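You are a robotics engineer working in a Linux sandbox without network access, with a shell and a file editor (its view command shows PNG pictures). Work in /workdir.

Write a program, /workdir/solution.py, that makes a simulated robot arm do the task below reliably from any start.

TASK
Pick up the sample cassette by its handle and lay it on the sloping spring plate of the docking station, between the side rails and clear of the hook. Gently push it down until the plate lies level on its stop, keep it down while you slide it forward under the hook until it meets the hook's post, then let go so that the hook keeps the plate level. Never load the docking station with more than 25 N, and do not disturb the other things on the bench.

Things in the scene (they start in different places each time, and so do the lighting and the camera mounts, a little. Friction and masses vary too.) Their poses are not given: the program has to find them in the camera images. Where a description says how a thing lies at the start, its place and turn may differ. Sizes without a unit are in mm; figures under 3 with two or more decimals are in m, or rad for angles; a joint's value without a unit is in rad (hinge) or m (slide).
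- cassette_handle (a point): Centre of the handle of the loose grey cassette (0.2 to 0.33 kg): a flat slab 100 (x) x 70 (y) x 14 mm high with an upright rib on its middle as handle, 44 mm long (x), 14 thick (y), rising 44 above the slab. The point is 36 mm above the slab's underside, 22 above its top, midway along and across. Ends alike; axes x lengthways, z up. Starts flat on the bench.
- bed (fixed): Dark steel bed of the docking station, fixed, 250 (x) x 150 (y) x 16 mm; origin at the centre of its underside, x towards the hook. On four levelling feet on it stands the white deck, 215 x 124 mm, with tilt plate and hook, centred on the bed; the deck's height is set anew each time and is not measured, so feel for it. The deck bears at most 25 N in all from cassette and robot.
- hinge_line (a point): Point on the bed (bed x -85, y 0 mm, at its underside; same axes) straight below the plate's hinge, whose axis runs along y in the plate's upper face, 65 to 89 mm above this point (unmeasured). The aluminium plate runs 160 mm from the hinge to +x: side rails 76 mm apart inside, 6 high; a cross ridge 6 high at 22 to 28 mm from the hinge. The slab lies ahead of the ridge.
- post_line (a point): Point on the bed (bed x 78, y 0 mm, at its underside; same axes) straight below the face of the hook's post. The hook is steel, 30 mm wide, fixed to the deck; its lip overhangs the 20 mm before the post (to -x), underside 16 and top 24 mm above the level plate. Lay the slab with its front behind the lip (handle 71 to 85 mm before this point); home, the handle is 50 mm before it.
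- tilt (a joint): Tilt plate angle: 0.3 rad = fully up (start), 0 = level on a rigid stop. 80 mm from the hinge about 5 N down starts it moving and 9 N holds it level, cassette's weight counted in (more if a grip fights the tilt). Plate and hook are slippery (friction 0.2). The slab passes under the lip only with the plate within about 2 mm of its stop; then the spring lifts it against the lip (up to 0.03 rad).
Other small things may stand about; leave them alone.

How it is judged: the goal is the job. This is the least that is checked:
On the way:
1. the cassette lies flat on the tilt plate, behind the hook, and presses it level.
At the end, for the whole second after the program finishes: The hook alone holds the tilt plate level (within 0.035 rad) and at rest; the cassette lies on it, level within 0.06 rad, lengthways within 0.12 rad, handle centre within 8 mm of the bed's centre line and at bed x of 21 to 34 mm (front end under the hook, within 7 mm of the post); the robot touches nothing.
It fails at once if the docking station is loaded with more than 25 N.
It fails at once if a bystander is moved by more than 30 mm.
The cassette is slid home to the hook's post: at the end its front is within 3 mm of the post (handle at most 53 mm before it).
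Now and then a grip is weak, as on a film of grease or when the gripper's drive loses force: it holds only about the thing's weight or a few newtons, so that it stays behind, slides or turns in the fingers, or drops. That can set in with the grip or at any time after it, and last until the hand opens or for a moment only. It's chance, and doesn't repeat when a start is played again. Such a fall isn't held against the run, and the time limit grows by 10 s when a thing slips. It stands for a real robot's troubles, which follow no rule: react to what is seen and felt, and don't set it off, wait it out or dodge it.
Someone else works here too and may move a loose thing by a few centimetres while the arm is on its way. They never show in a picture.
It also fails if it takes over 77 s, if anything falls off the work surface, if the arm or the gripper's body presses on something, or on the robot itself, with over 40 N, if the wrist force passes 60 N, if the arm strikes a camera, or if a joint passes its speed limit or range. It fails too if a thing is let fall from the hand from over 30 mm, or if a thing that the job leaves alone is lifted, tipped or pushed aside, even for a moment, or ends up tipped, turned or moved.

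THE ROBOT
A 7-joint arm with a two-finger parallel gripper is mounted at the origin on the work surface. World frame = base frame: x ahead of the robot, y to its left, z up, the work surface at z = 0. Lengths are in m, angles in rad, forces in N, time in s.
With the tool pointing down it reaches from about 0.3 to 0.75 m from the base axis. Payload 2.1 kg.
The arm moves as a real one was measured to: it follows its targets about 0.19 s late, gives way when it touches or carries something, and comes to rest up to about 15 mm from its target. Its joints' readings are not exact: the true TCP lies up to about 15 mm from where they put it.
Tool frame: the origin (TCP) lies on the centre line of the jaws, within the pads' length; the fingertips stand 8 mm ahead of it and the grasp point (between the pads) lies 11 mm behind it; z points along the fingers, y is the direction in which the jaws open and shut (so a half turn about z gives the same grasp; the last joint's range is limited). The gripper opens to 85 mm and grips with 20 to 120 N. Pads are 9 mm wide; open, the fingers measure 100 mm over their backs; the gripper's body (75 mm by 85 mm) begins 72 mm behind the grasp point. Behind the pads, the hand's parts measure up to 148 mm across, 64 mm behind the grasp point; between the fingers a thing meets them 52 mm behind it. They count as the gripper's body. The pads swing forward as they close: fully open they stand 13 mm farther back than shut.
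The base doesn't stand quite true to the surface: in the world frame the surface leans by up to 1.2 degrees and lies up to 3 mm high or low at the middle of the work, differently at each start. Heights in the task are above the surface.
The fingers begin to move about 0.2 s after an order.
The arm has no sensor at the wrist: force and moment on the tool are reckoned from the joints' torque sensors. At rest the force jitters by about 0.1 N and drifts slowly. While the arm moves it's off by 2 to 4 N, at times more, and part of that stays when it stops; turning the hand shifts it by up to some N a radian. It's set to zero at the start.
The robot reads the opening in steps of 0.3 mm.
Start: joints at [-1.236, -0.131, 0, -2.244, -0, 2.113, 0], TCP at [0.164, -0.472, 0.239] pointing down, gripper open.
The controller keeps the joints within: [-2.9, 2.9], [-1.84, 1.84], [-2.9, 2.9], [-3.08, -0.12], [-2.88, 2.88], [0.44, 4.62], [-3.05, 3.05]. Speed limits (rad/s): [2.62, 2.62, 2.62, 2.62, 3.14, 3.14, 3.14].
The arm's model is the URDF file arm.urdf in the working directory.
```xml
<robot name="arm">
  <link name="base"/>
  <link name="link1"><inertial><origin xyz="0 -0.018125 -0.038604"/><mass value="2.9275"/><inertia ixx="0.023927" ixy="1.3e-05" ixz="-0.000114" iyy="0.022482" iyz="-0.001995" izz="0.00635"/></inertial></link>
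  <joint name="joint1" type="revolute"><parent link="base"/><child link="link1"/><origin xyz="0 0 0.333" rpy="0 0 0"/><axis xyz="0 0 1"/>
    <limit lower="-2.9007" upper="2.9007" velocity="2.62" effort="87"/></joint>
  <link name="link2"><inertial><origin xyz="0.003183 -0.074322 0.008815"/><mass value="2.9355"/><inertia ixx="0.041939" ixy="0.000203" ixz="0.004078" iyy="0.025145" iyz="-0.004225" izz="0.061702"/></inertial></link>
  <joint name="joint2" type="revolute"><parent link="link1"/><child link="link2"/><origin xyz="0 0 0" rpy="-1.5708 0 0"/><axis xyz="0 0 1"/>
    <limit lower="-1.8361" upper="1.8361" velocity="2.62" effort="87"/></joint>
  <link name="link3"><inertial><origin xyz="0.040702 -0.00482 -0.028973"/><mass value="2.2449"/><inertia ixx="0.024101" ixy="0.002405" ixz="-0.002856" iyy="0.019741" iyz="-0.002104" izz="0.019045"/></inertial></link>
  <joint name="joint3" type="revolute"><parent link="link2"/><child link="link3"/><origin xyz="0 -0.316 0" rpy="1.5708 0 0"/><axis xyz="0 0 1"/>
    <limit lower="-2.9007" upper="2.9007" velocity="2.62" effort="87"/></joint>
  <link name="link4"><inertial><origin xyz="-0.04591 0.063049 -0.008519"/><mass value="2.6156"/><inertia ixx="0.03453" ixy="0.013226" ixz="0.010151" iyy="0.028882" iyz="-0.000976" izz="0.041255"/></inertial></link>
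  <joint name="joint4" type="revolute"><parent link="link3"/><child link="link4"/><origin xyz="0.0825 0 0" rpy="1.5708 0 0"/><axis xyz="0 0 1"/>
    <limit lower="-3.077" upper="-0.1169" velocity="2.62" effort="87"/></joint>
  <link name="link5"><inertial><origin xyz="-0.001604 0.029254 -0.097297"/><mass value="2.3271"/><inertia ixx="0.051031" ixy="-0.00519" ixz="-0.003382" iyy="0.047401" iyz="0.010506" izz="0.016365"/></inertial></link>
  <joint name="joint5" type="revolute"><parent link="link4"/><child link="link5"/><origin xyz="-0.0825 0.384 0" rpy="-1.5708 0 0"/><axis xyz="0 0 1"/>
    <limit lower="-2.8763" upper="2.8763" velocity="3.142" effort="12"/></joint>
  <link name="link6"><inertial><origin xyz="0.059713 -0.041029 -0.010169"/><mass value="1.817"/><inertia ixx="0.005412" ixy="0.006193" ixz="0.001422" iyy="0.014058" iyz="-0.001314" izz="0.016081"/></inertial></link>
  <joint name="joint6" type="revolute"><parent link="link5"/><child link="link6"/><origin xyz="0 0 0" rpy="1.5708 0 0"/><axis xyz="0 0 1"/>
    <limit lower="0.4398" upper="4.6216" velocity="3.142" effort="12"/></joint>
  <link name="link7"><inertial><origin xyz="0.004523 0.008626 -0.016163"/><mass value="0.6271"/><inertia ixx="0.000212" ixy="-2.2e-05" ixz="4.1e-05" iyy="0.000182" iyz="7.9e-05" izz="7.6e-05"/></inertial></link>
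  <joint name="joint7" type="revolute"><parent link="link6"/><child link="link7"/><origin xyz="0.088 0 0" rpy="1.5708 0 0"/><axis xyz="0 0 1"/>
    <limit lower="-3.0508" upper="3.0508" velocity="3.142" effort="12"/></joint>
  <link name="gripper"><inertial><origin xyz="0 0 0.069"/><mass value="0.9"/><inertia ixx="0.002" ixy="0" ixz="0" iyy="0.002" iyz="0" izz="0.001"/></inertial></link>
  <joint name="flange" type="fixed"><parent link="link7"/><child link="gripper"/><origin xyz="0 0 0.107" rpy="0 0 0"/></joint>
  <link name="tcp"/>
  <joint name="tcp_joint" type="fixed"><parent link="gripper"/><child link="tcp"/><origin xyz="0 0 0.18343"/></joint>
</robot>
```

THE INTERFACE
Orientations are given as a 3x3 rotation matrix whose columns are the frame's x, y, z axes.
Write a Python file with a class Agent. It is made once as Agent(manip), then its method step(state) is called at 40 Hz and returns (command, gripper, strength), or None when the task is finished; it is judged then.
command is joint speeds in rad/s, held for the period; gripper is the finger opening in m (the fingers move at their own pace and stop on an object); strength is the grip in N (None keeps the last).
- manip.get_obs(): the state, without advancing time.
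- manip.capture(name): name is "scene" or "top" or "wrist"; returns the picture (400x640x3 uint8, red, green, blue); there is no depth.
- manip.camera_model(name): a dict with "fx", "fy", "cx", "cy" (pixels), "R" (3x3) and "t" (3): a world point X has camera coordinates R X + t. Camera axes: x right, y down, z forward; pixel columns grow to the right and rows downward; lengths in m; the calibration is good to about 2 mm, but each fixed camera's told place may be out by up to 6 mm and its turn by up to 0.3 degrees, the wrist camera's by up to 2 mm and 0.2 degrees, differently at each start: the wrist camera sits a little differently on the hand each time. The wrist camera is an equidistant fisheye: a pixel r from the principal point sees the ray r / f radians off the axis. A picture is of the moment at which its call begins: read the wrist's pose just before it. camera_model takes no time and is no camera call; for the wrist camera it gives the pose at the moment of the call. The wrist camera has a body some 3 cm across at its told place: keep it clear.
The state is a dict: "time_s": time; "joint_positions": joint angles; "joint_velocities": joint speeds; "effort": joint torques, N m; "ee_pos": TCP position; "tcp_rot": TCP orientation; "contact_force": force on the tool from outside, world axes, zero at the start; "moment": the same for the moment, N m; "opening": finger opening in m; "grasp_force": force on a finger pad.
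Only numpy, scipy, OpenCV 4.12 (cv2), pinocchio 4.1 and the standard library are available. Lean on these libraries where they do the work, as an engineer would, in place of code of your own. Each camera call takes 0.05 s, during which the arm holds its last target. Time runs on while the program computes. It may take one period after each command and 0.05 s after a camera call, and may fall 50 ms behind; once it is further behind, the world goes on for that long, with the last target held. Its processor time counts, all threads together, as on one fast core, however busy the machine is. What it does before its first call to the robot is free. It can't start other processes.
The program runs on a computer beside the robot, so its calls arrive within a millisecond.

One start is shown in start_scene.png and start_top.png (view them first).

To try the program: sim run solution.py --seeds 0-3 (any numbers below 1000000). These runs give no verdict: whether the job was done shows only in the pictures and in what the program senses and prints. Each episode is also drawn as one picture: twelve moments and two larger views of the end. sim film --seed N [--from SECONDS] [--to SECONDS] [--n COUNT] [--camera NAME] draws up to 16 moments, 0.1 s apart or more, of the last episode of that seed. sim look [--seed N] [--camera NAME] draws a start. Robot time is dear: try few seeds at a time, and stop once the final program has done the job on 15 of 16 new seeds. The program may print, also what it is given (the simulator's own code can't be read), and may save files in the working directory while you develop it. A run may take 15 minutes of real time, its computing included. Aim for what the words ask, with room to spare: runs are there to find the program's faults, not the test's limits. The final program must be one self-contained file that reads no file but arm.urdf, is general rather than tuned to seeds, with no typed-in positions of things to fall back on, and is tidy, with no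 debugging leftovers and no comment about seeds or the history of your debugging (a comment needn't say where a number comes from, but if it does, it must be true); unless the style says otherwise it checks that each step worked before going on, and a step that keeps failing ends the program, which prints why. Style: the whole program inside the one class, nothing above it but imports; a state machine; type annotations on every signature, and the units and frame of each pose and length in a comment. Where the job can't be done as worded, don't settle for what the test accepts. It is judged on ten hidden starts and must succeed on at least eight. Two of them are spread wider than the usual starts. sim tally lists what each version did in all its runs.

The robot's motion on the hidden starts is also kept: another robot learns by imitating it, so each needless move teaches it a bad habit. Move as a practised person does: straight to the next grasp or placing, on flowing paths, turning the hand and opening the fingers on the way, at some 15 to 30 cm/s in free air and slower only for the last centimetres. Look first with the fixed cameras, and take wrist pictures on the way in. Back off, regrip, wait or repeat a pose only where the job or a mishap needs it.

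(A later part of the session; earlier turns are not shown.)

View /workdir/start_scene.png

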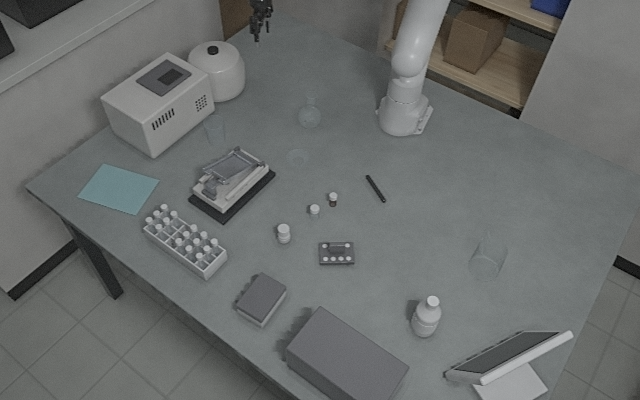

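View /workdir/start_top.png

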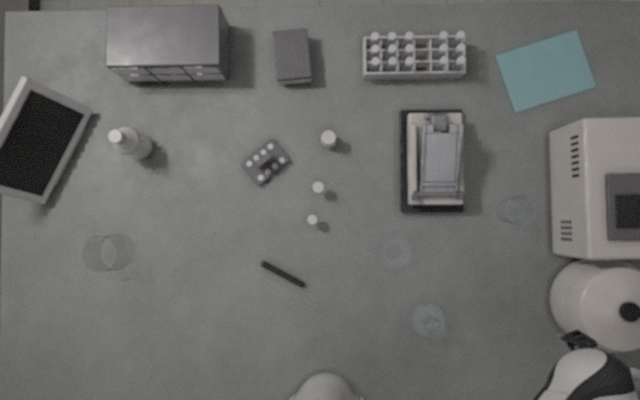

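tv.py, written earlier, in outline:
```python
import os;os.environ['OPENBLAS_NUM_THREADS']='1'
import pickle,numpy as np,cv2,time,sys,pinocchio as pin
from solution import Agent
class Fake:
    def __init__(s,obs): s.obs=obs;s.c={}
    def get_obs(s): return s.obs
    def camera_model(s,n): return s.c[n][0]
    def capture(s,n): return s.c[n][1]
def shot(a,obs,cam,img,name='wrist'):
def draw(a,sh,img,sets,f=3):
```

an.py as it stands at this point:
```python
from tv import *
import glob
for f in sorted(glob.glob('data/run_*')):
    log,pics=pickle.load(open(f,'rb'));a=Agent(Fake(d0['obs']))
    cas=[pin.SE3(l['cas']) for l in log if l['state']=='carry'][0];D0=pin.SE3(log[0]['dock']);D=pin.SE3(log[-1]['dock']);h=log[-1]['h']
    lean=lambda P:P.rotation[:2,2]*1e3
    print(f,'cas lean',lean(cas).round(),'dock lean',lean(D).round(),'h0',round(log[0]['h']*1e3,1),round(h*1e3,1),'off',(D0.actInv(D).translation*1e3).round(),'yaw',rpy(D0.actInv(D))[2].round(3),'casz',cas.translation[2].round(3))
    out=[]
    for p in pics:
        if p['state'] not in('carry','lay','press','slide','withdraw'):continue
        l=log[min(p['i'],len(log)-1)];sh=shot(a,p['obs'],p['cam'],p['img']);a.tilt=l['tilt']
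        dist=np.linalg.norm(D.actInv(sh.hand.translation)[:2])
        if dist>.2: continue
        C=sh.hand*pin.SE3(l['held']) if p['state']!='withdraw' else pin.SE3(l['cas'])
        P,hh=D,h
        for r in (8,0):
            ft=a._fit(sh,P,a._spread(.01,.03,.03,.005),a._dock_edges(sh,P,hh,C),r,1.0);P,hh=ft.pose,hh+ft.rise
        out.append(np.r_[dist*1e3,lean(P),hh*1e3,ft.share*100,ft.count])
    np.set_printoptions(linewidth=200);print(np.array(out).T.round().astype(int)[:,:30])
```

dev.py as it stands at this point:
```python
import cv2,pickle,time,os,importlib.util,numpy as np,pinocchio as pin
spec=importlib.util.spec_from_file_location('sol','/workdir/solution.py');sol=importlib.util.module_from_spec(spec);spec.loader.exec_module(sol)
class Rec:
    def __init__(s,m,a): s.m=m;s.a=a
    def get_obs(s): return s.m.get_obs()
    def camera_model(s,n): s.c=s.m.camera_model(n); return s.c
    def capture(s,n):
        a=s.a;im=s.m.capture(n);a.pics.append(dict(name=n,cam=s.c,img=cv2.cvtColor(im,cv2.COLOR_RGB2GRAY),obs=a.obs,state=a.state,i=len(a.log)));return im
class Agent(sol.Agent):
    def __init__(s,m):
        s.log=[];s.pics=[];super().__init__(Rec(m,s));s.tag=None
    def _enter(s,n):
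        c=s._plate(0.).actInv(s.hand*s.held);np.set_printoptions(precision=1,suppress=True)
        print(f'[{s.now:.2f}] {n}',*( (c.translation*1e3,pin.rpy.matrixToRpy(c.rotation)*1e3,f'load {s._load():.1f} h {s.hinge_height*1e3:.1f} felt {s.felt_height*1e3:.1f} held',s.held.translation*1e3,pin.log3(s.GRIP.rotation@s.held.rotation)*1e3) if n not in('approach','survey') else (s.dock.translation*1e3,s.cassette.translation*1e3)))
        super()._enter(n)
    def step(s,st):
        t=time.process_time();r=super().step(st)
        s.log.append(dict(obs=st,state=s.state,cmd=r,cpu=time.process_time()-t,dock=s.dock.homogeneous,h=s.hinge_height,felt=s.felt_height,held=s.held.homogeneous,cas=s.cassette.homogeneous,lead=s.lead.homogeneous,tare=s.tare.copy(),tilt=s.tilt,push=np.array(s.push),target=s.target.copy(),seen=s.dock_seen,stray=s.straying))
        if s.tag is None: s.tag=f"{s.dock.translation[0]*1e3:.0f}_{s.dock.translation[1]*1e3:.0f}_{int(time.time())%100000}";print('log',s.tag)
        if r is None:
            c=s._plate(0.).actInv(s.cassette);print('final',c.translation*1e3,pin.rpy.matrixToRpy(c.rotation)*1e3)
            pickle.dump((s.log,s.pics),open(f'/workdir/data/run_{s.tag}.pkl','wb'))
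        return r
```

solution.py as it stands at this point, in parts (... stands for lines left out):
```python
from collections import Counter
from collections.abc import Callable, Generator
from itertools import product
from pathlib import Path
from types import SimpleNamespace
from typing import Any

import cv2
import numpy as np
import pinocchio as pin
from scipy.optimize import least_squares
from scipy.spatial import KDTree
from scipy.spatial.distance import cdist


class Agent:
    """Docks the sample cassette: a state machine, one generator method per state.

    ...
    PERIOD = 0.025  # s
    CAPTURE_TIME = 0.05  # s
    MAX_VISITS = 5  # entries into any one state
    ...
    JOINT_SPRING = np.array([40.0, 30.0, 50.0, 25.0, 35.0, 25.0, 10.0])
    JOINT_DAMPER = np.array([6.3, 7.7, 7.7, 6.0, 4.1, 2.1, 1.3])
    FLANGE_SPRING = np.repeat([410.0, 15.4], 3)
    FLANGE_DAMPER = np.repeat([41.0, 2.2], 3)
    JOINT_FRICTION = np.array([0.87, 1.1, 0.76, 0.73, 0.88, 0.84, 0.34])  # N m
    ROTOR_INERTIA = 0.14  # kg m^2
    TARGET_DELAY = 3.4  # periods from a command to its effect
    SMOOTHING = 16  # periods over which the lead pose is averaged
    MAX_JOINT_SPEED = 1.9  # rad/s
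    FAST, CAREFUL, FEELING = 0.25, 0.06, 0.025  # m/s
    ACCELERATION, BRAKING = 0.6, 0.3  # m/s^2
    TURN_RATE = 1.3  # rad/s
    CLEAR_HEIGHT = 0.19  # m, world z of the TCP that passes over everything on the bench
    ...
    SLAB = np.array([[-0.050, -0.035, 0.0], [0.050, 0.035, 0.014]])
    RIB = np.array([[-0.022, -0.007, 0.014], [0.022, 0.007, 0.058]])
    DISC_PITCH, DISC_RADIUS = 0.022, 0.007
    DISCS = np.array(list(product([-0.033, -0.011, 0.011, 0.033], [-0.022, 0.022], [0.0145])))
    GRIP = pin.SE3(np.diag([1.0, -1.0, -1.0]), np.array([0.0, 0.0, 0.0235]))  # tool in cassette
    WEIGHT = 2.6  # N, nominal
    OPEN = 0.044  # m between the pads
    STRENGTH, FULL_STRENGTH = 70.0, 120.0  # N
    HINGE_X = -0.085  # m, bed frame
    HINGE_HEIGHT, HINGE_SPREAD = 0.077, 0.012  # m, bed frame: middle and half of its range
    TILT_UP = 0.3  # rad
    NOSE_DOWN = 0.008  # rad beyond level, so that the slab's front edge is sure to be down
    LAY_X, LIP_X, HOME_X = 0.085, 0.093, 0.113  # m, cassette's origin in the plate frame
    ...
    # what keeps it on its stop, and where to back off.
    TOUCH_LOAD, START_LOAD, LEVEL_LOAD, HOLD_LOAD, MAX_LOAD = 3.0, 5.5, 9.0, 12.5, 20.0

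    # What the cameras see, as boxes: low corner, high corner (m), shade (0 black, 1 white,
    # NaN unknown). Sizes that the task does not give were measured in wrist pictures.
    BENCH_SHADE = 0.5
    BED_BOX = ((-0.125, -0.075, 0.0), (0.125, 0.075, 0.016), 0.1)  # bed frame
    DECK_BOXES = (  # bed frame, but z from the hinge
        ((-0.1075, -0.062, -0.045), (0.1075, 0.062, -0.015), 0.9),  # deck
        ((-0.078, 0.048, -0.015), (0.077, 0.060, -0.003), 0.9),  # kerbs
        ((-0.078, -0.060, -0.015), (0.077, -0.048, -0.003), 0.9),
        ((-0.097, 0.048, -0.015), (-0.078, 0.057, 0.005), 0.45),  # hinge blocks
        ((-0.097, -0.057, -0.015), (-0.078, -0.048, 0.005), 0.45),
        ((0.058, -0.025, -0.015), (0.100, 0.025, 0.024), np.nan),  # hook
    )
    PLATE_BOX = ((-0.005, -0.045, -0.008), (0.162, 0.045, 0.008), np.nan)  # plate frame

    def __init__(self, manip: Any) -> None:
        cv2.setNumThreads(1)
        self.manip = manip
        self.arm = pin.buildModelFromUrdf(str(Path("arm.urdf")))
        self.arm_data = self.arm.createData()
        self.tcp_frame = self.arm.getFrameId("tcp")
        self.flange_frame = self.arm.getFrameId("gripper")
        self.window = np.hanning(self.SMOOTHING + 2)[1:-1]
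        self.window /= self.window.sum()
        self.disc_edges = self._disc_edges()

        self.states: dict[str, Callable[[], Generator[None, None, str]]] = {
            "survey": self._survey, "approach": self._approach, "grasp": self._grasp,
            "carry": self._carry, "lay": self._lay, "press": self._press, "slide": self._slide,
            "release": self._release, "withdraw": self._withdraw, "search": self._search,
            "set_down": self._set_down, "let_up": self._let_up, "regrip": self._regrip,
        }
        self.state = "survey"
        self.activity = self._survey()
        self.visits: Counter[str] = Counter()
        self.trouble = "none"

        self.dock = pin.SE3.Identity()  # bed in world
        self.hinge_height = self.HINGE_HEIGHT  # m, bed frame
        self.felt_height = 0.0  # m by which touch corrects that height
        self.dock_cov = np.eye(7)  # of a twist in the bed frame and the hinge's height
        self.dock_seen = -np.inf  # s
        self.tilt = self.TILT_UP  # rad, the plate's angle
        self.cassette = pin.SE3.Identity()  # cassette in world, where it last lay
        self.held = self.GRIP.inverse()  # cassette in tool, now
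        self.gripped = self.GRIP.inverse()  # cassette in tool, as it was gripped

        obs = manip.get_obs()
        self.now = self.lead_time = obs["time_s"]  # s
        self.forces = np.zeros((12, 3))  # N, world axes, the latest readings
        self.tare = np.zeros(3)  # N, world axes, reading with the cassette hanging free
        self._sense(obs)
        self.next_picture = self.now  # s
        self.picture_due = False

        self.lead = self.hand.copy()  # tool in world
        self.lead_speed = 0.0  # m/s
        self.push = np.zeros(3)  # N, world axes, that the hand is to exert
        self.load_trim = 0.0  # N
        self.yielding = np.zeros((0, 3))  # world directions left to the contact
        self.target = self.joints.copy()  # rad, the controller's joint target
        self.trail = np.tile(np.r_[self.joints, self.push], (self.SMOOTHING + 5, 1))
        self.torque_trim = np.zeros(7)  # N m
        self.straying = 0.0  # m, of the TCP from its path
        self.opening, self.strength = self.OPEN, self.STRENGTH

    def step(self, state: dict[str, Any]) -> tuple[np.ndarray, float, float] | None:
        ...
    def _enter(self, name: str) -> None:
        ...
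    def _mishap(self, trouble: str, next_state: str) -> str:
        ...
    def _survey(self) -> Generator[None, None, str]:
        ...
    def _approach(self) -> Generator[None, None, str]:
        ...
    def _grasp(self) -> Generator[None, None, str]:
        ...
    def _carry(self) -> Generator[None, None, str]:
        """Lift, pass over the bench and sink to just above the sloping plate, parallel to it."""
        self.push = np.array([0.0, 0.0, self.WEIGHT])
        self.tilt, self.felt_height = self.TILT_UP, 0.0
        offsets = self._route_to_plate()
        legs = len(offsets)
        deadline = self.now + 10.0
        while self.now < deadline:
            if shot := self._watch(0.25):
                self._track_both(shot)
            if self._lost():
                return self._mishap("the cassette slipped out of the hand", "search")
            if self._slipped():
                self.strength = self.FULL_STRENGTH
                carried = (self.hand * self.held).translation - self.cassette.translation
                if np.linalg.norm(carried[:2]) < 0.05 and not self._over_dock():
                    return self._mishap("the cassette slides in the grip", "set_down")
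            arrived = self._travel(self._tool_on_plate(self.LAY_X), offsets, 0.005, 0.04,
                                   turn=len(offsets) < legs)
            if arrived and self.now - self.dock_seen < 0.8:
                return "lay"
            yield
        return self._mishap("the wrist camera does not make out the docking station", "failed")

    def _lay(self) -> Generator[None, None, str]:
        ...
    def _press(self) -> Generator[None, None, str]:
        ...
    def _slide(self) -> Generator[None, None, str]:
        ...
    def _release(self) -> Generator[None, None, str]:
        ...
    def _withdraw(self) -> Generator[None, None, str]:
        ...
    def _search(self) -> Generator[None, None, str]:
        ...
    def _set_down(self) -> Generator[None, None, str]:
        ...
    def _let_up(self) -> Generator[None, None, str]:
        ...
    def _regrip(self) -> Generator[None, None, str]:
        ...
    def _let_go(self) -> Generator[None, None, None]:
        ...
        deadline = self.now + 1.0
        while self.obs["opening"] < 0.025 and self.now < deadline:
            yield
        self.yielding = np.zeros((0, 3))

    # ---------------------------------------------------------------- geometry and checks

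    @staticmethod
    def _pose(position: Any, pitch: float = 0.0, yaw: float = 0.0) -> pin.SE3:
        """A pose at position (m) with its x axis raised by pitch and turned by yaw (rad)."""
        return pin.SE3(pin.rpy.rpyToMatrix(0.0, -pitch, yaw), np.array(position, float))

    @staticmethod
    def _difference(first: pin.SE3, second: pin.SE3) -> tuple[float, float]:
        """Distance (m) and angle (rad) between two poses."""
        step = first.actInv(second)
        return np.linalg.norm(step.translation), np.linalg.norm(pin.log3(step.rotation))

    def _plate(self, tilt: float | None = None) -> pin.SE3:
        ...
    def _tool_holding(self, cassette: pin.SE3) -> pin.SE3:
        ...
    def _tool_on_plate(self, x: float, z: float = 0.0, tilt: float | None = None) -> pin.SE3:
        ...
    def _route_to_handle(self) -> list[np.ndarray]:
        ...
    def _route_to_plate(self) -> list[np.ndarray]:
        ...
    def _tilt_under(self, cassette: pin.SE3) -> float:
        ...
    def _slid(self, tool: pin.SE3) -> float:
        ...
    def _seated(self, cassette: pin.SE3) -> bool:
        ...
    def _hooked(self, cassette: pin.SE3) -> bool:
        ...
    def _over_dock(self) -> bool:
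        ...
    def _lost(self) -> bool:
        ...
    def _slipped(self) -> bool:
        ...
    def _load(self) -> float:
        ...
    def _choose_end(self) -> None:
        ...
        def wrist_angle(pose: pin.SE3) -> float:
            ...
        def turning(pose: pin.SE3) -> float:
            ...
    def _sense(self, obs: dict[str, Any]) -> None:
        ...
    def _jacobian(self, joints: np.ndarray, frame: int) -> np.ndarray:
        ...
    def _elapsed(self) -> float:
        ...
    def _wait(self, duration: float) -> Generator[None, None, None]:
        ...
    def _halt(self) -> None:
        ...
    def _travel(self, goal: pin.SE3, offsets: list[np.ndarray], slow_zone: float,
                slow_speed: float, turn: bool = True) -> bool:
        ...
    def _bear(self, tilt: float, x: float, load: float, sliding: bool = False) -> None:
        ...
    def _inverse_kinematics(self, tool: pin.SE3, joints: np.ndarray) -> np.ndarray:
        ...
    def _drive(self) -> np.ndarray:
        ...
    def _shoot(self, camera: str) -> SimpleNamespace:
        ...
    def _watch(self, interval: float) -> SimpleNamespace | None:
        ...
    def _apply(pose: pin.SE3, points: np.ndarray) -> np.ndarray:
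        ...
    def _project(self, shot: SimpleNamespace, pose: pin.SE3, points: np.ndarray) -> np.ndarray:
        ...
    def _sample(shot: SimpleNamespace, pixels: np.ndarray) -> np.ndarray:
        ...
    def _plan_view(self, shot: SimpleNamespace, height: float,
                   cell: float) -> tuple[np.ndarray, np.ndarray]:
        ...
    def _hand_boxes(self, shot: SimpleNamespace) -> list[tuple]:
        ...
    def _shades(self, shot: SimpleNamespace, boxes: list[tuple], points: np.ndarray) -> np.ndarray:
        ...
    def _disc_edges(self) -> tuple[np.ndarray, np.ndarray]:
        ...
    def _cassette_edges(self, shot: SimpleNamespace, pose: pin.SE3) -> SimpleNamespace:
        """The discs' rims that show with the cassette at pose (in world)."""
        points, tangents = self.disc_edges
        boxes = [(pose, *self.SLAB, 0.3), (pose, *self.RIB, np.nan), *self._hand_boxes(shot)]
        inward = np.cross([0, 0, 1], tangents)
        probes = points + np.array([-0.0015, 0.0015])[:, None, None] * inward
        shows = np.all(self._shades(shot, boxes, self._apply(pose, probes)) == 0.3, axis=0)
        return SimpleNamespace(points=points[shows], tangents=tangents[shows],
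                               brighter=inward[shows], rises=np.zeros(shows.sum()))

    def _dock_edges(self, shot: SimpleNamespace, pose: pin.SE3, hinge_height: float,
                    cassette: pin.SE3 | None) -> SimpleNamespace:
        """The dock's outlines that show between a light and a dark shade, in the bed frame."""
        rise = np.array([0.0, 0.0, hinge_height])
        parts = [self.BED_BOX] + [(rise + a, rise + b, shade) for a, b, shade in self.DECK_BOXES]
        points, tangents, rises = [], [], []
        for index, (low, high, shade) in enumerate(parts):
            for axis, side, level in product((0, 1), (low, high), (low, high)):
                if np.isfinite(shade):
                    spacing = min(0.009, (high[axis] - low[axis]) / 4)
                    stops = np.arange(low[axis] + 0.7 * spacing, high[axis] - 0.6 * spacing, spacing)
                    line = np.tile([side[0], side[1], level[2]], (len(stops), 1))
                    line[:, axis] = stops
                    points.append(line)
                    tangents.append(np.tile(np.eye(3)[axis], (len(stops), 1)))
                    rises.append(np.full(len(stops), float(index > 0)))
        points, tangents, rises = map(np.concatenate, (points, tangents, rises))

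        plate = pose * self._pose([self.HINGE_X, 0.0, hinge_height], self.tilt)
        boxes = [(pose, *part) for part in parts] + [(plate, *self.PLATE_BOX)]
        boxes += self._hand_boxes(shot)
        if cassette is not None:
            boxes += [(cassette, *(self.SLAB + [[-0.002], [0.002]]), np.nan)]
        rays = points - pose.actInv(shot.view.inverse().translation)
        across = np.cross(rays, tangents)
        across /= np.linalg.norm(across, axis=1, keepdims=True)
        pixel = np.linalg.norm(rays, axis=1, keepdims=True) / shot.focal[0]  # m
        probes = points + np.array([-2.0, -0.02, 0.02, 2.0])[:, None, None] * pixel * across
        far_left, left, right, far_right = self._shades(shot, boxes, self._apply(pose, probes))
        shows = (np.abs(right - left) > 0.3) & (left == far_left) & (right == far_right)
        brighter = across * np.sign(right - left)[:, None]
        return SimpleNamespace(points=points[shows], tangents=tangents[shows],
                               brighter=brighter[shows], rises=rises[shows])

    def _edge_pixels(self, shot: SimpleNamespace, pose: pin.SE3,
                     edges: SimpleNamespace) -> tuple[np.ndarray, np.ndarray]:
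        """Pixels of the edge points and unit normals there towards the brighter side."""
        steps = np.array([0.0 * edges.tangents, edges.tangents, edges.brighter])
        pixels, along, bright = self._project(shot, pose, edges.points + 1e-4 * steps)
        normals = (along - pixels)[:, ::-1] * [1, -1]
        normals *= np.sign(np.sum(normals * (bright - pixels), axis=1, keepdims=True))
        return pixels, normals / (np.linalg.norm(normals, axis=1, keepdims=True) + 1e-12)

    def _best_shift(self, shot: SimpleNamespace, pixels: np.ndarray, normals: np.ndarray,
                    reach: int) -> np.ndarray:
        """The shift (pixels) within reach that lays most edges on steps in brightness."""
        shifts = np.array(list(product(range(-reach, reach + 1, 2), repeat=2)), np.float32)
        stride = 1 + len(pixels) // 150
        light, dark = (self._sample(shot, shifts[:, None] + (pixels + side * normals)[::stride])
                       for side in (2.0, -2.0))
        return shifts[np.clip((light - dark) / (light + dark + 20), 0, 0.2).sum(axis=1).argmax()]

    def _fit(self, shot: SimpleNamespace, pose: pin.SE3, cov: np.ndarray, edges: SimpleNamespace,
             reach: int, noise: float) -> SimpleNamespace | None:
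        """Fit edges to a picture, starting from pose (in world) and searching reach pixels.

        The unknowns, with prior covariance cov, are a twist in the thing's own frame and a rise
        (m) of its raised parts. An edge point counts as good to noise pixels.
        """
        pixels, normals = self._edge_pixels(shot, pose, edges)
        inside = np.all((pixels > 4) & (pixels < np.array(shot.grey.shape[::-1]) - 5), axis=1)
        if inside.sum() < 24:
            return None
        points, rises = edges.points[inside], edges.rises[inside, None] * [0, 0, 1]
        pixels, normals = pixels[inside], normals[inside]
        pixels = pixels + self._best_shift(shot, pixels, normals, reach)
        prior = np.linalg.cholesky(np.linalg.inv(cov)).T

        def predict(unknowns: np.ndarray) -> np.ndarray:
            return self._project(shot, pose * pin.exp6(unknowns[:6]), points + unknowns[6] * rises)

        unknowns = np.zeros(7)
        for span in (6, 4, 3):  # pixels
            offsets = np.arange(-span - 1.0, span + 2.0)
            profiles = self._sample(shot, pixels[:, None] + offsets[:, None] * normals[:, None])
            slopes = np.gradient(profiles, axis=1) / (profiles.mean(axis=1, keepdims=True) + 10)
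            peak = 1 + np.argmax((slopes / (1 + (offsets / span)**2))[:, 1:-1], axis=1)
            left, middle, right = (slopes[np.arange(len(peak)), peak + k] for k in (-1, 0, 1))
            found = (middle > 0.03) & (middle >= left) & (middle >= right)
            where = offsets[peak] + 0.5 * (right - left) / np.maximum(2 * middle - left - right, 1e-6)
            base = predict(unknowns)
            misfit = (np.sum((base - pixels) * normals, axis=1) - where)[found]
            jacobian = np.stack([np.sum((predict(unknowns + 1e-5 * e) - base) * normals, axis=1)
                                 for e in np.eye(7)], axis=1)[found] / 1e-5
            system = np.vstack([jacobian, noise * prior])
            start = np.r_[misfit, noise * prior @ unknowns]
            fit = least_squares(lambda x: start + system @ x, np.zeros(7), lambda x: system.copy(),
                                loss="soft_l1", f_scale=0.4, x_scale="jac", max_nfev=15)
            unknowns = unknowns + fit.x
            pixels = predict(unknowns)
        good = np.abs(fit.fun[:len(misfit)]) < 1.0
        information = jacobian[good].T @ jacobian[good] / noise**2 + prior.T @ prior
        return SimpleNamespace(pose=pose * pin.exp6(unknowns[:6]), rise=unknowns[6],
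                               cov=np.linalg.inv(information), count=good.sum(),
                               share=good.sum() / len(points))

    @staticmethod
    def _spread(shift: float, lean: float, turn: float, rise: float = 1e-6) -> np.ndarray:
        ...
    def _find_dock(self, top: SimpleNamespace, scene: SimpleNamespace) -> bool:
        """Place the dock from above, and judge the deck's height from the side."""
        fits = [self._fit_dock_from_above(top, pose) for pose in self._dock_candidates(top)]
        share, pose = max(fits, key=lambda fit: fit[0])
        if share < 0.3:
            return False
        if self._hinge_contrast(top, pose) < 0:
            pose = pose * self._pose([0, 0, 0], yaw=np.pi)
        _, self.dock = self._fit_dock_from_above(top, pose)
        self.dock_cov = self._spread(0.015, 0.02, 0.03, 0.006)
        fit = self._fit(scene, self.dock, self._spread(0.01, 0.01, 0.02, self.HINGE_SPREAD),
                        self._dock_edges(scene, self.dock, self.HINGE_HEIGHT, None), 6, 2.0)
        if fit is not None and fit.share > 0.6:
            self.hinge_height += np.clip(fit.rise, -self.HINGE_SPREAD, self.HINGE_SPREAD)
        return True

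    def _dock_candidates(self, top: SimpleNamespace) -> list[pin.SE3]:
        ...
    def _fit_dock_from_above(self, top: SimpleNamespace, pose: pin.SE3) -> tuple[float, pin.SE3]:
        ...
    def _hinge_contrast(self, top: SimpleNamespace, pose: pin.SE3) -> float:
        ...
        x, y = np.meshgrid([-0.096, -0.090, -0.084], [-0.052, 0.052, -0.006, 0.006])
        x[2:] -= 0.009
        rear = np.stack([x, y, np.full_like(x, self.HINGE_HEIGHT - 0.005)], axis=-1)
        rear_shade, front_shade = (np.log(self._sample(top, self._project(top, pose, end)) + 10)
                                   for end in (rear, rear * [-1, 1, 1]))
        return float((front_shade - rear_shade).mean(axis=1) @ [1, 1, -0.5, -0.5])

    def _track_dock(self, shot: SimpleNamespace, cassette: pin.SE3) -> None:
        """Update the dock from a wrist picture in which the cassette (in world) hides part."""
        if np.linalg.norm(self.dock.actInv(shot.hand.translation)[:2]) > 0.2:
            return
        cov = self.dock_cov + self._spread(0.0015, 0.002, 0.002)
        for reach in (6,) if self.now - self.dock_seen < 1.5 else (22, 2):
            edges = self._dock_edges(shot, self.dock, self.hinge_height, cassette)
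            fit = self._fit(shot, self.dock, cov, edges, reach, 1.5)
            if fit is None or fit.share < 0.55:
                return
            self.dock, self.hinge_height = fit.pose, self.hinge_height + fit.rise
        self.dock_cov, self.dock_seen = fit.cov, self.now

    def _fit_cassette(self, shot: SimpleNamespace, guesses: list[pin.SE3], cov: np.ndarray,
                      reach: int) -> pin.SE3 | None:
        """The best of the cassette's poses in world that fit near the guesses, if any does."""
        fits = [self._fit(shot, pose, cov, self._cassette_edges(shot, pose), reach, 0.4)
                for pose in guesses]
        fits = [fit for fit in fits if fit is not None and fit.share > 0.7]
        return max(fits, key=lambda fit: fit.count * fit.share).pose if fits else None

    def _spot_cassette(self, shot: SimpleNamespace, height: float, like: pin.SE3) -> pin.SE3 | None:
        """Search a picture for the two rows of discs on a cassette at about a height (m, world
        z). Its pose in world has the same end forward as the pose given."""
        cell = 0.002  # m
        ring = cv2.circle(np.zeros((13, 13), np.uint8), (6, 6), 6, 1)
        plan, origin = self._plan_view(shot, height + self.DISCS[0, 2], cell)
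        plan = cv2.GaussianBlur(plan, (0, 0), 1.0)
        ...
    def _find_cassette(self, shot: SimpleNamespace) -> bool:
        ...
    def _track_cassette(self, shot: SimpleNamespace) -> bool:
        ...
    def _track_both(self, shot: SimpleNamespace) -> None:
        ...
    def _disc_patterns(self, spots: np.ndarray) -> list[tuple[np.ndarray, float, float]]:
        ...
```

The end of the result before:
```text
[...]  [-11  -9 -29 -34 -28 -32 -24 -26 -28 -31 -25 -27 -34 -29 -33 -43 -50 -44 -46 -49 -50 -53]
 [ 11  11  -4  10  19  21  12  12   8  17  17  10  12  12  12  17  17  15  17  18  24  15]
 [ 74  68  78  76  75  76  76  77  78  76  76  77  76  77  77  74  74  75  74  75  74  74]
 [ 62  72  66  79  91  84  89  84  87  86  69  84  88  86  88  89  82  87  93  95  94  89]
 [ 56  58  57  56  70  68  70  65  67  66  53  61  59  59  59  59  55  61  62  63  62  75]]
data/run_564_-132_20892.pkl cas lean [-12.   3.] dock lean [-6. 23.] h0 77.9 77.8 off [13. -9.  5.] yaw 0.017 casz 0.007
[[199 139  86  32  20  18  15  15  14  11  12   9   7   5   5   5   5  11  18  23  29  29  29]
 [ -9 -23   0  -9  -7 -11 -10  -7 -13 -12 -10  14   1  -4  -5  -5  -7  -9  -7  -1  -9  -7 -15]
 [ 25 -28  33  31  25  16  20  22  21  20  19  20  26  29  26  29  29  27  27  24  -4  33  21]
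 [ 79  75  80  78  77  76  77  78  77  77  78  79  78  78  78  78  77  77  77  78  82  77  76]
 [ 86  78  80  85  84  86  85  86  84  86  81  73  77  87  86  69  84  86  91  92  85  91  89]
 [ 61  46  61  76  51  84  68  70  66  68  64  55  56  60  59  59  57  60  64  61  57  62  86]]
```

```bash
cd /workdir; python3 - <<'E'
s=open('solution.py').read()
def rep(a,b):
    global s
    assert s.count(a)==1,(s.count(a),a); s=s.replace(a,b)
def between(a,b,new):
    global s
    i=s.index(a);j=s.index(b,i);s=s[:i]+new+s[j:]
between("        prior = np.linalg.cholesky","    @staticmethod\n    def _spread",'''        prior = np.linalg.inv(cov)

        def predict(unknowns: np.ndarray) -> np.ndarray:
            return self._project(shot, pose * pin.exp6(unknowns[:6]), points + unknowns[6] * rises)

        unknowns = np.zeros(7)
        for span in (6, 4, 3):  # pixels
            where, found = self._find_steps(shot, pixels, normals, span)
            base = predict(unknowns)
            jacobian = np.stack([np.sum((predict(unknowns + 1e-5 * e) - base) * normals, axis=1)
                                 for e in np.eye(7)], axis=1) / 1e-5
            wanted = where + np.sum((pixels - base) * normals, axis=1) + jacobian @ unknowns
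            misfit = where
            for tolerance in span * np.array([0.5, 0.35, 0.25, 0.2]):  # pixels, Cauchy weights
                weighted = jacobian.T * found / (1 + (misfit / tolerance)**2) / noise**2
                information = weighted @ jacobian + prior
                unknowns = np.linalg.solve(information, weighted @ wanted)
                misfit = wanted - jacobian @ unknowns
            pixels = predict(unknowns)
        good = found & (np.abs(misfit) < 1.0)
        return SimpleNamespace(pose=pose * pin.exp6(unknowns[:6]), rise=unknowns[6],
                               cov=np.linalg.inv(information), count=good.sum(), share=good.mean())

    def _find_steps(self, shot: SimpleNamespace, pixels: np.ndarray, normals: np.ndarray,
                    span: int) -> tuple[np.ndarray, np.ndarray]:
        """How far (pixels) along each normal the picture steps up, and whether it does."""
        offsets = np.arange(-span - 1.0, span + 2.0)
        profiles = self._sample(shot, pixels[:, None] + offsets[:, None] * normals[:, None])
        slopes = np.gradient(profiles, axis=1) / (profiles.mean(axis=1, keepdims=True) + 10)
        peak = 1 + np.argmax((slopes / (1 + (offsets / span)**2))[:, 1:-1], axis=1)
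        left, middle, right = (slopes[np.arange(len(peak)), peak + k] for k in (-1, 0, 1))
        found = (middle > 0.02) & (middle > left) & (middle > right)
        fraction = 0.5 * (right - left) / np.where(found, 2 * middle - left - right, np.inf)
        return offsets[peak] + fraction, found

''')
rep("from scipy.optimize import least_squares\n","")
rep("spacing = min(0.009,","spacing = min(0.007,")
rep("""        ((-0.097, 0.048, -0.015)""","""        ((-0.078, -0.0479, -0.015), (0.077, 0.0479, -0.003), 0.45),  # shady trough between them
        ((-0.097, 0.048, -0.015)""")
open('solution.py','w').write(s)
E
cat > cal.py <<'E'
from tv import *
import glob
from scipy.optimize import least_squares
names=dict(db=-45,dt=-15,dx0=-107.5,dy=62,kx1=77,ky0=48,ky1=60,kt=-3,bx0=-97,bx1=-78,by0=48,by1=57,bt=5,bedx=-125,bedy=75)
if os.path.exists('data/cal.pkl'): names=pickle.load(open('data/cal.pkl','rb'))
def setp(a,x):
    P=dict(zip(names,np.array(x)/1e3));g=lambda s:[P[k] for k in s.split()]
    db,dt,dx0,dy,kx1,ky0,ky1,kt,bx0,bx1,by0,by1,bt,bedx,bedy=x/1e3
    a.BED_BOX=((bedx,-bedy,0),(-bedx,bedy,.016),.1)
    a.DECK_BOXES=(((dx0,-dy,db),(-dx0,dy,dt),.9),((bx1,ky0,dt),(kx1,ky1,kt),.9),((bx1,-ky1,dt),(kx1,-ky0,kt),.9),((bx1,-ky0+1e-4,dt),(kx1,ky0-1e-4,kt),.45),((bx0,by0,dt),(bx1,by1,bt),.45),((bx0,-by1,dt),(bx1,-by0,bt),.45),Agent.DECK_BOXES[-1])
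def corners(a,h):
    return np.array([a.BED_BOX[:2]]+[np.array(b[:2])+[0,0,h] for b in a.DECK_BOXES[:-1]])
a=Agent(Fake(d0['obs']));F=[]
for f in sorted(glob.glob('data/run_*')):
    log,pics=pickle.load(open(f,'rb'));D=pin.SE3(log[-1]['dock']);h=log[-1]['h'];R=[]
    for p in pics:
        if p['state'] not in('carry','lay','press','slide','withdraw'):continue
        l=log[min(p['i'],len(log)-1)];sh=shot(a,p['obs'],p['cam'],p['img'])
        if np.linalg.norm(D.actInv(sh.hand.translation)[:2])>.16: continue
        C=sh.hand*pin.SE3(l['held']) if p['state']!='withdraw' else pin.SE3(l['cas'])
        R.append(dict(sh=sh,C=C,tilt=l['tilt'],obs=p['obs'],P=D,state=p['state'],img=p['img']))
    F.append(dict(R=R[::1+len(R)//25],h=h,D=D,f=f))
x=np.array(list(names.values()),float);x0=x.copy();n=len(x)
sig=np.array([5,3,.3,.3,3,3,3,3,3,3,3,3,3,.2,.2]);nominal=np.array([-45,-15,-107.5,62,77,48,60,-3,-97,-78,48,57,5,-125,75])
import scipy.sparse as sp,scipy.sparse.linalg as sl
for it in range(6):
    rows=[];col=n+7*len(F);blocks=[];rhs=[]
    N=col+6*sum(len(r['R']) for r in F);H=np.zeros((N,N));g=np.zeros(N);stat={}
    setp(a,x);C0=corners(a,0);dC=[]
    for k in range(n): setp(a,x+np.eye(n)[k]);dC.append(corners(a,0)-C0)
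    setp(a,x);dC=np.array(dC)
    for ri,run in enumerate(F):
        for fr in run['R']:
            sh=fr['sh'];a.tilt=fr['tilt'];a.obs=fr['obs']
            e=a._dock_edges(sh,fr['P'],run['h'],fr['C'])
            if it==0: fr['P']=a._fit(sh,fr['P'],a._spread(.01,.005,.03),e,8,1.).pose;e=a._dock_edges(sh,fr['P'],run['h'],fr['C'])
            Cn=corners(a,run['h']);dP=np.zeros((n,len(e.points),3));lab=[]
            for i,(p,t) in enumerate(zip(e.points,e.tangents)):
                o=1-int(t[1]>.5);
                for b in range(len(Cn)):
                    s_=np.where(abs(Cn[b,:,o]-p[o])<1e-8)[0];z_=np.where(abs(Cn[b,:,2]-p[2])<1e-8)[0]
                    if len(s_) and len(z_) and Cn[b,0,1-o]<p[1-o]<Cn[b,1,1-o]: dP[:,i,o]=dC[:,b,s_[0],o];dP[:,i,2]=dC[:,b,z_[0],2];lab.append((b,'xy'[o],int(s_[0]),int(z_[0])));break
            px,nm=a._edge_pixels(sh,fr['P'],e);w,found=a._find_steps(sh,px,nm,3);found&=np.all((px>4)&(px<[635,395]),1)
            pr=lambda P,pts:np.sum((a._project(sh,P,pts)-px)*nm,1)
            J=np.stack([pr(fr['P'],e.points+dP[k]*.1)/.1 for k in range(n)]+[pr(fr['P'],e.points+e.rises[:,None]*[0,0,1e-5])/1e-5]+[pr(fr['P']*pin.exp6(1e-5*v),e.points)/1e-5 for v in np.eye(6)],1)
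            W=found/(1+(w/.7)**2)/1.**2;idx=np.r_[np.arange(n),n+7*ri+6,col+np.arange(6)]
            H[np.ix_(idx,idx)]+=J.T*W@J;g[idx]+=J.T*W@w
            d=pin.log6(run['D'].actInv(fr['P'])).vector;Wp=1/np.array([.004]*3+[.004]*3)**2;i1=col+np.arange(6);i2=n+7*ri+np.arange(6)
            H[i1,i1]+=Wp;H[i2,i2]+=Wp;H[i1,i2]-=Wp;H[i2,i1]-=Wp;g[i1]-=Wp*d;g[i2]+=Wp*d
            fr['col']=col;col+=6
            for l_,w_,f_ in zip(lab,w,found): stat.setdefault(l_,[]).append(w_ if f_ else np.nan)
    i=np.arange(n);H[i,i]+=25/sig**2;g[i]+=25*(nominal-x)/sig**2
    for ri in range(len(F)): H[n+7*ri+6,n+7*ri+6]+=1/.01**2
    H[7,7]+=0; dx=np.linalg.solve(H,g);x=x+dx[:n]
    for ri,run in enumerate(F):
        run['D']=run['D']*pin.exp6(dx[n+7*ri:n+7*ri+6]);run['h']+=dx[n+7*ri+6]
        for fr in run['R']: fr['P']=fr['P']*pin.exp6(dx[fr['col']:fr['col']+6])
print({k:round(float(v),1) for k,v in zip(names,x)})
for k in sorted(stat):
    v=np.array(stat[k])
    if len(v)>40: print(k,len(v),'found %.2f good %.2f med %.2f mad %.2f'%(np.isfinite(v).mean(),(abs(v)<1).mean(),np.nanmedian(v),np.nanmedian(abs(v-np.nanmedian(v)))))
for run in F:
    o={}
    for fr in run['R']:
        c=(fr['P']*a._pose([-.085,0,run['h']])).actInv(fr['C']);o[fr['state']]=np.r_[c.translation,rpy(c)]*1e3
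    print(run['f'][9:],round(run['h']*1e3,1),(run['D'].rotation[:2,2]*1e3).round(),o['slide'].round(1),o.get('withdraw',np.zeros(1)).round(1))
pickle.dump(dict(zip(names,x)),open('data/cal.pkl','wb'))
E
python3 cal.py
```

```text
{'db': -44.5, 'dt': -16.4, 'dx0': -107.5, 'dy': 62.0, 'kx1': 77.0, 'ky0': 47.7, 'ky1': 60.0, 'kt': -2.6, 'bx0': -96.9, 'bx1': -77.1, 'by0': 47.5, 'by1': 57.0, 'bt': 5.8, 'bedx': -125.0, 'bedy': 75.0}
(0, 'x', 0, 0) 1008 found 0.94 good 0.93 med 0.01 mad 0.15
(0, 'x', 0, 1) 1491 found 0.96 good 0.94 med 0.01 mad 0.12
(0, 'y', 0, 0) 91 found 0.70 good 0.52 med 0.01 mad 0.39
(0, 'y', 0, 1) 350 found 0.84 good 0.80 med 0.03 mad 0.15
(0, 'y', 1, 0) 59 found 0.53 good 0.41 med -0.13 mad 0.44
(0, 'y', 1, 1) 839 found 0.92 good 0.82 med 0.01 mad 0.19
(1, 'x', 0, 0) 969 found 0.88 good 0.87 med 0.02 mad 0.16
(1, 'x', 0, 1) 1054 found 0.95 good 0.95 med -0.00 mad 0.12
(1, 'y', 0, 0) 98 found 0.71 good 0.69 med -0.16 mad 0.20
(1, 'y', 0, 1) 124 found 0.84 good 0.68 med 0.15 mad 0.25
(1, 'y', 1, 0) 58 found 0.93 good 0.93 med -0.15 mad 0.11
(1, 'y', 1, 1) 117 found 0.82 good 0.78 med 0.03 mad 0.28
(2, 'x', 0, 1) 123 found 0.77 good 0.75 med -0.03 mad 0.17
(2, 'y', 0, 1) 50 found 0.94 good 0.94 med -0.06 mad 0.16
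(2, 'y', 1, 1) 1296 found 0.96 good 0.96 med 0.00 mad 0.10
(3, 'x', 0, 1) 86 found 0.78 good 0.71 med -0.10 mad 0.17
(3, 'y', 0, 1) 1627 found 0.98 good 0.98 med 0.01 mad 0.10
(3, 'y', 1, 1) 68 found 0.54 good 0.46 med 0.10 mad 0.27
(5, 'x', 0, 0) 195 found 0.77 good 0.72 med -0.07 mad 0.21
(5, 'x', 0, 1) 160 found 0.90 good 0.90 med 0.12 mad 0.15
(5, 'x', 1, 1) 229 found 0.78 good 0.72 med 0.07 mad 0.18
(5, 'y', 0, 0) 132 found 0.56 good 0.45 med 0.13 mad 0.28
(6, 'x', 0, 0) 195 found 0.84 good 0.81 med -0.00 mad 0.21
(6, 'x', 0, 1) 132 found 0.92 good 0.82 med 0.11 mad 0.20
(6, 'x', 1, 1) 231 found 0.80 good 0.72 med 0.00 mad 0.33
(6, 'y', 1, 0) 137 found 0.72 good 0.69 med -0.10 mad 0.20
448_264_20645.pkl 78.3 [-6.  5.] [112.4   0.6   0.6 -12.7  14.3  -5.4] [112.4   0.6   2.  -10.7 -12.4  -4.7]
482_177_20892.pkl 78.2 [-51.  -5.] [113.2   1.4   0.1  -2.8  10.8  -0.9] [113.5   3.1   2.1  -9.5  -9.7  -1.6]
532_-278_20645.pkl 68.8 [-16.  17.] [112.7  -0.6   1.9  -2.   36.2  -3.7] [112.7  -0.5   2.4  14.7   1.7  -0.3]
532_-278_20890.pkl 68.5 [-16.  17.] [112.8  -0.7   0.3  -3.5  17.1  -2.3] [112.7  -0.3   1.9   8.5  -4.3  -0.9]
553_342_20954.pkl 77.1 [-37.   6.] [112.9   0.    0.8  -3.3   5.   -3.3] [112.7  -0.    2.7  -5.   -6.9  -5.9]
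564_-132_20892.pkl 77.9 [-7. 26.] [113.   -0.2   0.7   2.3   7.2   1.2] [112.5  -2.8   0.4  -4.8 -12.4  -1. ]
```

```bash
cd /workdir; python3 - <<'E'
s=open('solution.py').read()
def rep(a,b):
    global s
    assert s.count(a)==1,(s.count(a),a); s=s.replace(a,b)
def between(a,b,new):
    global s
    i=s.index(a);j=s.index(b,i);s=s[:i]+new+s[j:]
between("    DECK_BOXES = (","    def __init__",'''    DECK_BOXES = (  # bed frame, but z from the hinge
        ((-0.1075, -0.062, -0.0445), (0.1075, 0.062, -0.0164), 0.9),  # deck
        ((-0.077, 0.0477, -0.0164), (0.077, 0.060, -0.0026), 0.9),  # kerbs
        ((-0.077, -0.060, -0.0164), (0.077, -0.0477, -0.0026), 0.9),
        ((-0.077, -0.0476, -0.0164), (0.077, 0.0476, -0.0026), 0.45),  # shady trough between them
        ((-0.097, 0.0475, -0.0164), (-0.077, 0.057, 0.0058), 0.45),  # hinge blocks
        ((-0.097, -0.057, -0.0164), (-0.077, -0.0475, 0.0058), 0.45),
        ((0.058, -0.025, -0.0164), (0.100, 0.025, 0.024), np.nan),  # hook
    )
    PLATE_BOX = ((-0.005, -0.0425, -0.006), (0.161, 0.0425, 0.0065), np.nan)  # plate frame

''')
between("    def _track_dock","    def _fit_cassette",'''    def _track_dock(self, shot: SimpleNamespace, cassette: pin.SE3) -> None:
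        """Update the dock from a wrist picture in which the cassette (in world) hides part."""
        if np.linalg.norm(self.dock.actInv(shot.hand.translation)[:2]) > 0.17:
            return
        # The joint readings' error drifts as the hand moves.
        drift = min(self._difference(shot.hand, self.dock_seen_from)[0], 0.2) + 0.01  # m
        cov = self.dock_cov + self._spread(0.06 * drift, 0.1 * drift, 0.1 * drift)
        pose, height = self.dock, self.hinge_height
        locked = self.dock_locked and drift < 0.03
        rough = self._fit(shot, pose, cov, self._dock_edges(shot, pose, height, cassette),
                          6 if locked else 24, 2.5)
        self.dock_locked = False
        if rough is None:
            return
        edges = self._dock_edges(shot, rough.pose, height + rough.rise, cassette)
        edges.points -= rough.rise * edges.rises[:, None] * [0, 0, 1]
        fit = self._fit(shot, pose, cov, edges, 0, 2.5, rough.unknowns)
        self.share = fit and fit.share
        if fit is not None and fit.share > 0.5:
            self.dock, self.hinge_height, self.dock_cov = fit.pose, height + fit.rise, fit.cov
            self.dock_seen_from, self.dock_locked = shot.hand, fit.share > 0.6

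''')
between("    def _fit(self","    def _find_steps",'''    def _fit(self, shot: SimpleNamespace, pose: pin.SE3, cov: np.ndarray, edges: SimpleNamespace,
             reach: int, noise: float, start: np.ndarray | None = None) -> SimpleNamespace | None:
        """Fit edges to a picture, near pose (in world), searching reach pixels around.

        The unknowns are a twist in the thing's own frame and a rise (m) of its raised parts.
        Their prior has mean zero and covariance cov; an edge point is good to noise pixels.
        """
        unknowns = np.zeros(7) if start is None else start

        def project(values: np.ndarray, step: np.ndarray | float = 0.0) -> np.ndarray:
            points = edges.points + values[6] * edges.rises + 1e-4 * step
            return self._project(shot, pose * pin.exp6(values[:6]), points)

        pixels = project(unknowns)
        inside = np.all((pixels > 4) & (pixels < np.array(shot.grey.shape[::-1]) - 5), axis=1)
        if inside.sum() < 24:
            return None
        along, brighter = (project(unknowns, d) - pixels for d in (edges.tangents, edges.brighter))
        normals = along[:, ::-1] * [1, -1] / np.linalg.norm(along, axis=1, keepdims=True)
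        normals *= np.sign(np.sum(normals * brighter, axis=1, keepdims=True))
        pixels = pixels + self._best_shift(shot, pixels[inside], normals[inside], reach)
        for span in (6, 4, 3):  # pixels
            misfit, found = self._find_steps(shot, pixels, normals, span)
            found &= inside
            base = project(unknowns)
            jacobian = np.stack([np.sum((project(unknowns + 1e-5 * e) - base) * normals, axis=1)
                                 for e in np.eye(7)], axis=1) / 1e-5
            wanted = misfit + np.sum((pixels - base) * normals, axis=1) + jacobian @ unknowns
            for tolerance in span * np.array([0.5, 0.35, 0.25, 0.2]):  # pixels, Cauchy weights
                weighted = jacobian.T * found / (1 + (misfit / tolerance)**2) / noise**2
                information = weighted @ jacobian + np.linalg.inv(cov)
                unknowns = np.linalg.solve(information, weighted @ wanted)
                misfit = wanted - jacobian @ unknowns
            pixels = project(unknowns)
        count = np.count_nonzero(found & (np.abs(misfit) < 1.0))
        return SimpleNamespace(pose=pose * pin.exp6(unknowns[:6]), rise=unknowns[6], count=count,
                               unknowns=unknowns, cov=np.linalg.inv(information),
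                               share=count / inside.sum())

''')
between("    def _edge_pixels","    def _best_shift","")
rep("rough.rise * edges.rises[:, None] * [0, 0, 1]","rough.rise * edges.rises")
rep("rises=np.zeros(shows.sum())","rises=np.zeros((shows.sum(), 3))")
rep("rises.append(np.full(len(stops), float(index > 0)))","rises.append(np.tile([0.0, 0.0, index > 0], (len(stops), 1)))")
rep("        self.dock_seen = -np.inf  # s\n","        self.dock_seen_from = pin.SE3.Identity()  # tool in world at the dock's last update\n        self.dock_locked = False  # whether the latest wrist picture fitted the dock well\n")
rep("if arrived and self.now - self.dock_seen < 0.8:","if arrived and self.dock_locked:")
rep("self.dock_cov = self._spread(0.015, 0.02, 0.03, 0.006)","self.dock_cov = self._spread(0.012, 0.015, 0.02, 0.004)")
rep("0.06 * drift, 0.1 * drift, 0.1 * drift","0.06 * drift, 0.07 * drift, 0.1 * drift")
open('solution.py','w').write(s)
s=open('dev.py').read().replace("seen=s.dock_seen","seen=s.dock_locked");open('dev.py','w').write(s)
s=open('cal.py').read()
s=s.replace("px,nm=a._edge_pixels(sh,fr['P'],e);","px=a._project(sh,fr['P'],e.points);al,br=[a._project(sh,fr['P'],e.points+1e-4*d)-px for d in (e.tangents,e.brighter)];nm=al[:,::-1]*[1,-1]/np.linalg.norm(al,axis=1,keepdims=True);nm*=np.sign(np.sum(nm*br,1,keepdims=True));").replace("e.rises[:,None]*[0,0,1e-5]","e.rises*1e-5")
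s+="pickle.dump({r['f']:(r['h'],{fr['obs']['time_s']:fr['P'].homogeneous for fr in r['R']}) for r in F},open('data/truth.pkl','wb'))\n"
s=s.replace("R[::1+len(R)//25]","R[:14]+R[14::3]")
open('cal.py','w').write(s)
E
python3 cal.py
cat > rp.py <<'E'
from tv import *
import glob
T=pickle.load(open('data/truth.pkl','rb'));rng=np.random.default_rng(0);np.set_printoptions(linewidth=200,precision=1)
for f in sorted(T):
    log,pics=pickle.load(open(f,'rb'));h,P=T[f];res=[]
    S=[(p,log[min(p['i'],len(log)-1)]) for p in pics if p['state'] in('carry','lay','press','slide','withdraw')][:32]
    for trial in range(int(sys.argv[1])):
        a=Agent(Fake(d0['obs']));top,scene=[shot(a,p['obs'],p['cam'],p['img'],p['name']) for p in pics[:2]];a._find_dock(top,scene)
        if trial: a.dock=a.dock*pin.exp6(rng.normal(size=6)*[.005,.005,.004,.007,.007,.01]);a.hinge_height+=rng.normal()*.004
        E=[];cpu=0
        for p,l in S:
            sh=shot(a,p['obs'],p['cam'],p['img']);a.tilt=l['tilt'];C=sh.hand*pin.SE3(l['held']) if p['state']!='withdraw' else pin.SE3(l['cas'])
            a.share=0;t=time.time();a._track_dock(sh,C);cpu=max(cpu,time.time()-t)
            if p['obs']['time_s'] in P:
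                e=(pin.SE3(P[p['obs']['time_s']])*a._pose([0,0,h+.01])).actInv(a.dock*a._pose([0,0,a.hinge_height+.01]));E.append(np.r_[e.translation*1e3,rpy(e)*1e3,100*(a.share or 0),p['state']=='carry'])
        E=np.array(E);k=np.where(E[:,7]==0)[0][0];res.append(np.r_[np.abs(E[k-1,:6]),np.abs(E[k:,:6]).max(0)])
        if trial==0: sh0=E[:,6].astype(int)
    print(f[9:],'gate',np.max(res,0)[:6],'after',np.max(res,0)[6:],sh0,round(cpu*1e3))
E
python3 rp.py 6
```

```text
{'db': -44.9, 'dt': -16.8, 'dx0': -107.5, 'dy': 62.0, 'kx1': 77.0, 'ky0': 49.0, 'ky1': 59.4, 'kt': -1.1, 'bx0': -96.9, 'bx1': -76.8, 'by0': 47.5, 'by1': 57.3, 'bt': 4.8, 'bedx': -125.0, 'bedy': 75.0}
(0, 'x', 0, 0) 1239 found 0.93 good 0.91 med -0.02 mad 0.16
(0, 'x', 0, 1) 1029 found 0.93 good 0.89 med 0.04 mad 0.13
(0, 'y', 0, 0) 109 found 0.70 good 0.50 med -0.01 mad 0.45
(0, 'y', 0, 1) 347 found 0.80 good 0.76 med 0.02 mad 0.18
(0, 'y', 1, 0) 60 found 0.57 good 0.35 med -0.08 mad 0.43
(0, 'y', 1, 1) 1056 found 0.88 good 0.80 med 0.00 mad 0.19
(1, 'x', 0, 0) 1190 found 0.89 good 0.88 med 0.03 mad 0.15
(1, 'x', 0, 1) 646 found 0.92 good 0.91 med -0.01 mad 0.13
(1, 'y', 0, 0) 117 found 0.76 good 0.72 med -0.04 mad 0.30
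(1, 'y', 0, 1) 143 found 0.81 good 0.63 med 0.06 mad 0.33
(1, 'y', 1, 0) 58 found 0.88 good 0.81 med -0.35 mad 0.31
(1, 'y', 1, 1) 131 found 0.79 good 0.69 med 0.05 mad 0.23
(2, 'x', 0, 1) 54 found 0.56 good 0.48 med -0.15 mad 0.46
(2, 'y', 0, 1) 50 found 0.90 good 0.84 med -0.27 mad 0.18
(2, 'y', 1, 1) 1275 found 0.90 good 0.89 med -0.01 mad 0.09
(3, 'x', 0, 1) 41 found 0.71 good 0.68 med 0.15 mad 0.50
(3, 'y', 0, 1) 1440 found 0.95 good 0.95 med 0.03 mad 0.10
(3, 'y', 1, 1) 74 found 0.57 good 0.50 med 0.04 mad 0.35
(4, 'y', 0, 1) 787 found 0.84 good 0.71 med 0.16 mad 0.31
(4, 'y', 1, 1) 1031 found 0.90 good 0.87 med 0.04 mad 0.16
(5, 'x', 0, 0) 231 found 0.76 good 0.70 med -0.06 mad 0.20
(5, 'x', 0, 1) 91 found 0.91 good 0.86 med 0.09 mad 0.18
(5, 'x', 1, 1) 267 found 0.83 good 0.77 med 0.03 mad 0.23
(5, 'y', 0, 0) 172 found 0.49 good 0.34 med 0.24 mad 0.44
(5, 'y', 1, 1) 51 found 0.51 good 0.39 med 0.13 mad 0.34
(6, 'x', 0, 0) 231 found 0.81 good 0.78 med 0.01 mad 0.21
(6, 'x', 0, 1) 72 found 0.92 good 0.82 med 0.13 mad 0.17
(6, 'x', 1, 1) 268 found 0.80 good 0.70 med -0.08 mad 0.40
(6, 'y', 1, 0) 155 found 0.69 good 0.64 med -0.14 mad 0.21
448_264_20645.pkl 78.5 [-8.  6.] [112.7   0.3   0.3  -9.7   5.1  -4.7] [112.5   0.5   1.6  -9.  -11.2  -4.7]
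482_177_20892.pkl 78.5 [-52.  -1.] [107.9   0.6  -0.2   1.2   7.1  -2.8] [113.5   2.8   2.   -6.4  -9.2  -2.1]
532_-278_20645.pkl 68.7 [-17.   9.] [112.6  -0.8  -0.1  -9.5  18.9  -0.1] [0.]
532_-278_20890.pkl 68.5 [-15.  12.] [109.6  -0.9  -0.7 -13.3  14.5   2.9] [112.6  -0.2   1.2   5.6  -4.8  -0.7]
553_342_20954.pkl 77.2 [-36.   8.] [112.9  -0.2   0.6  -1.1   4.8  -2.4] [0.]
564_-132_20892.pkl 78.1 [-7. 24.] [113.   -0.2   0.3   0.3   7.4   0.9] [0.]
448_264_20645.pkl gate [42.7  1.   0.6 11.8  3.7  3. ] after [40.8  4.   2.3 12.3  5.7  1.7] [67 56 75 80 86 87 88 88 83 86 84 84 85 79 79 64 65 68] 14
482_177_20892.pkl gate [ 2.8  0.5 10.6  8.7 65.1  8.1] after [ 3.1  2.8 10.6 22.2 69.3 12.4] [60 69 53 60 66 66 75 75 74 73 77 73 68 73 76 74 74] 14
532_-278_20645.pkl gate [0.4 0.1 1.1 5.7 6.2 1.2] after [ 1.6  3.8  9.5 10.1  5.5  2.7] [82 70 79 72 79 85 79 88 87 89 77 75 68 80 72 62 57] 14
532_-278_20890.pkl gate [ 0.5  0.4  0.4  8.1 10.   2.5] after [ 1.2  3.5  9.3 10.8  8.   3.2] [56 66 85 83 85 86 86 87 81 75 64 64 66 67 75 58 75] 14
553_342_20954.pkl gate [ 2.5  1.   8.  17.8 32.3  4.1] after [ 1.7  2.2  6.8 16.8 25.   2.9] [52 49 54 65 77 71 76 83 82 80 63 78 69 66 69 69 60] 14
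564_-132_20892.pkl gate [0.4 0.1 1.2 8.8 4.9 1.3] after [0.3 0.3 0.8 8.7 4.2 1.9] [73 79 80 86 88 85 86 84 88 83 79 69 62 65 57 66 62] 13
```

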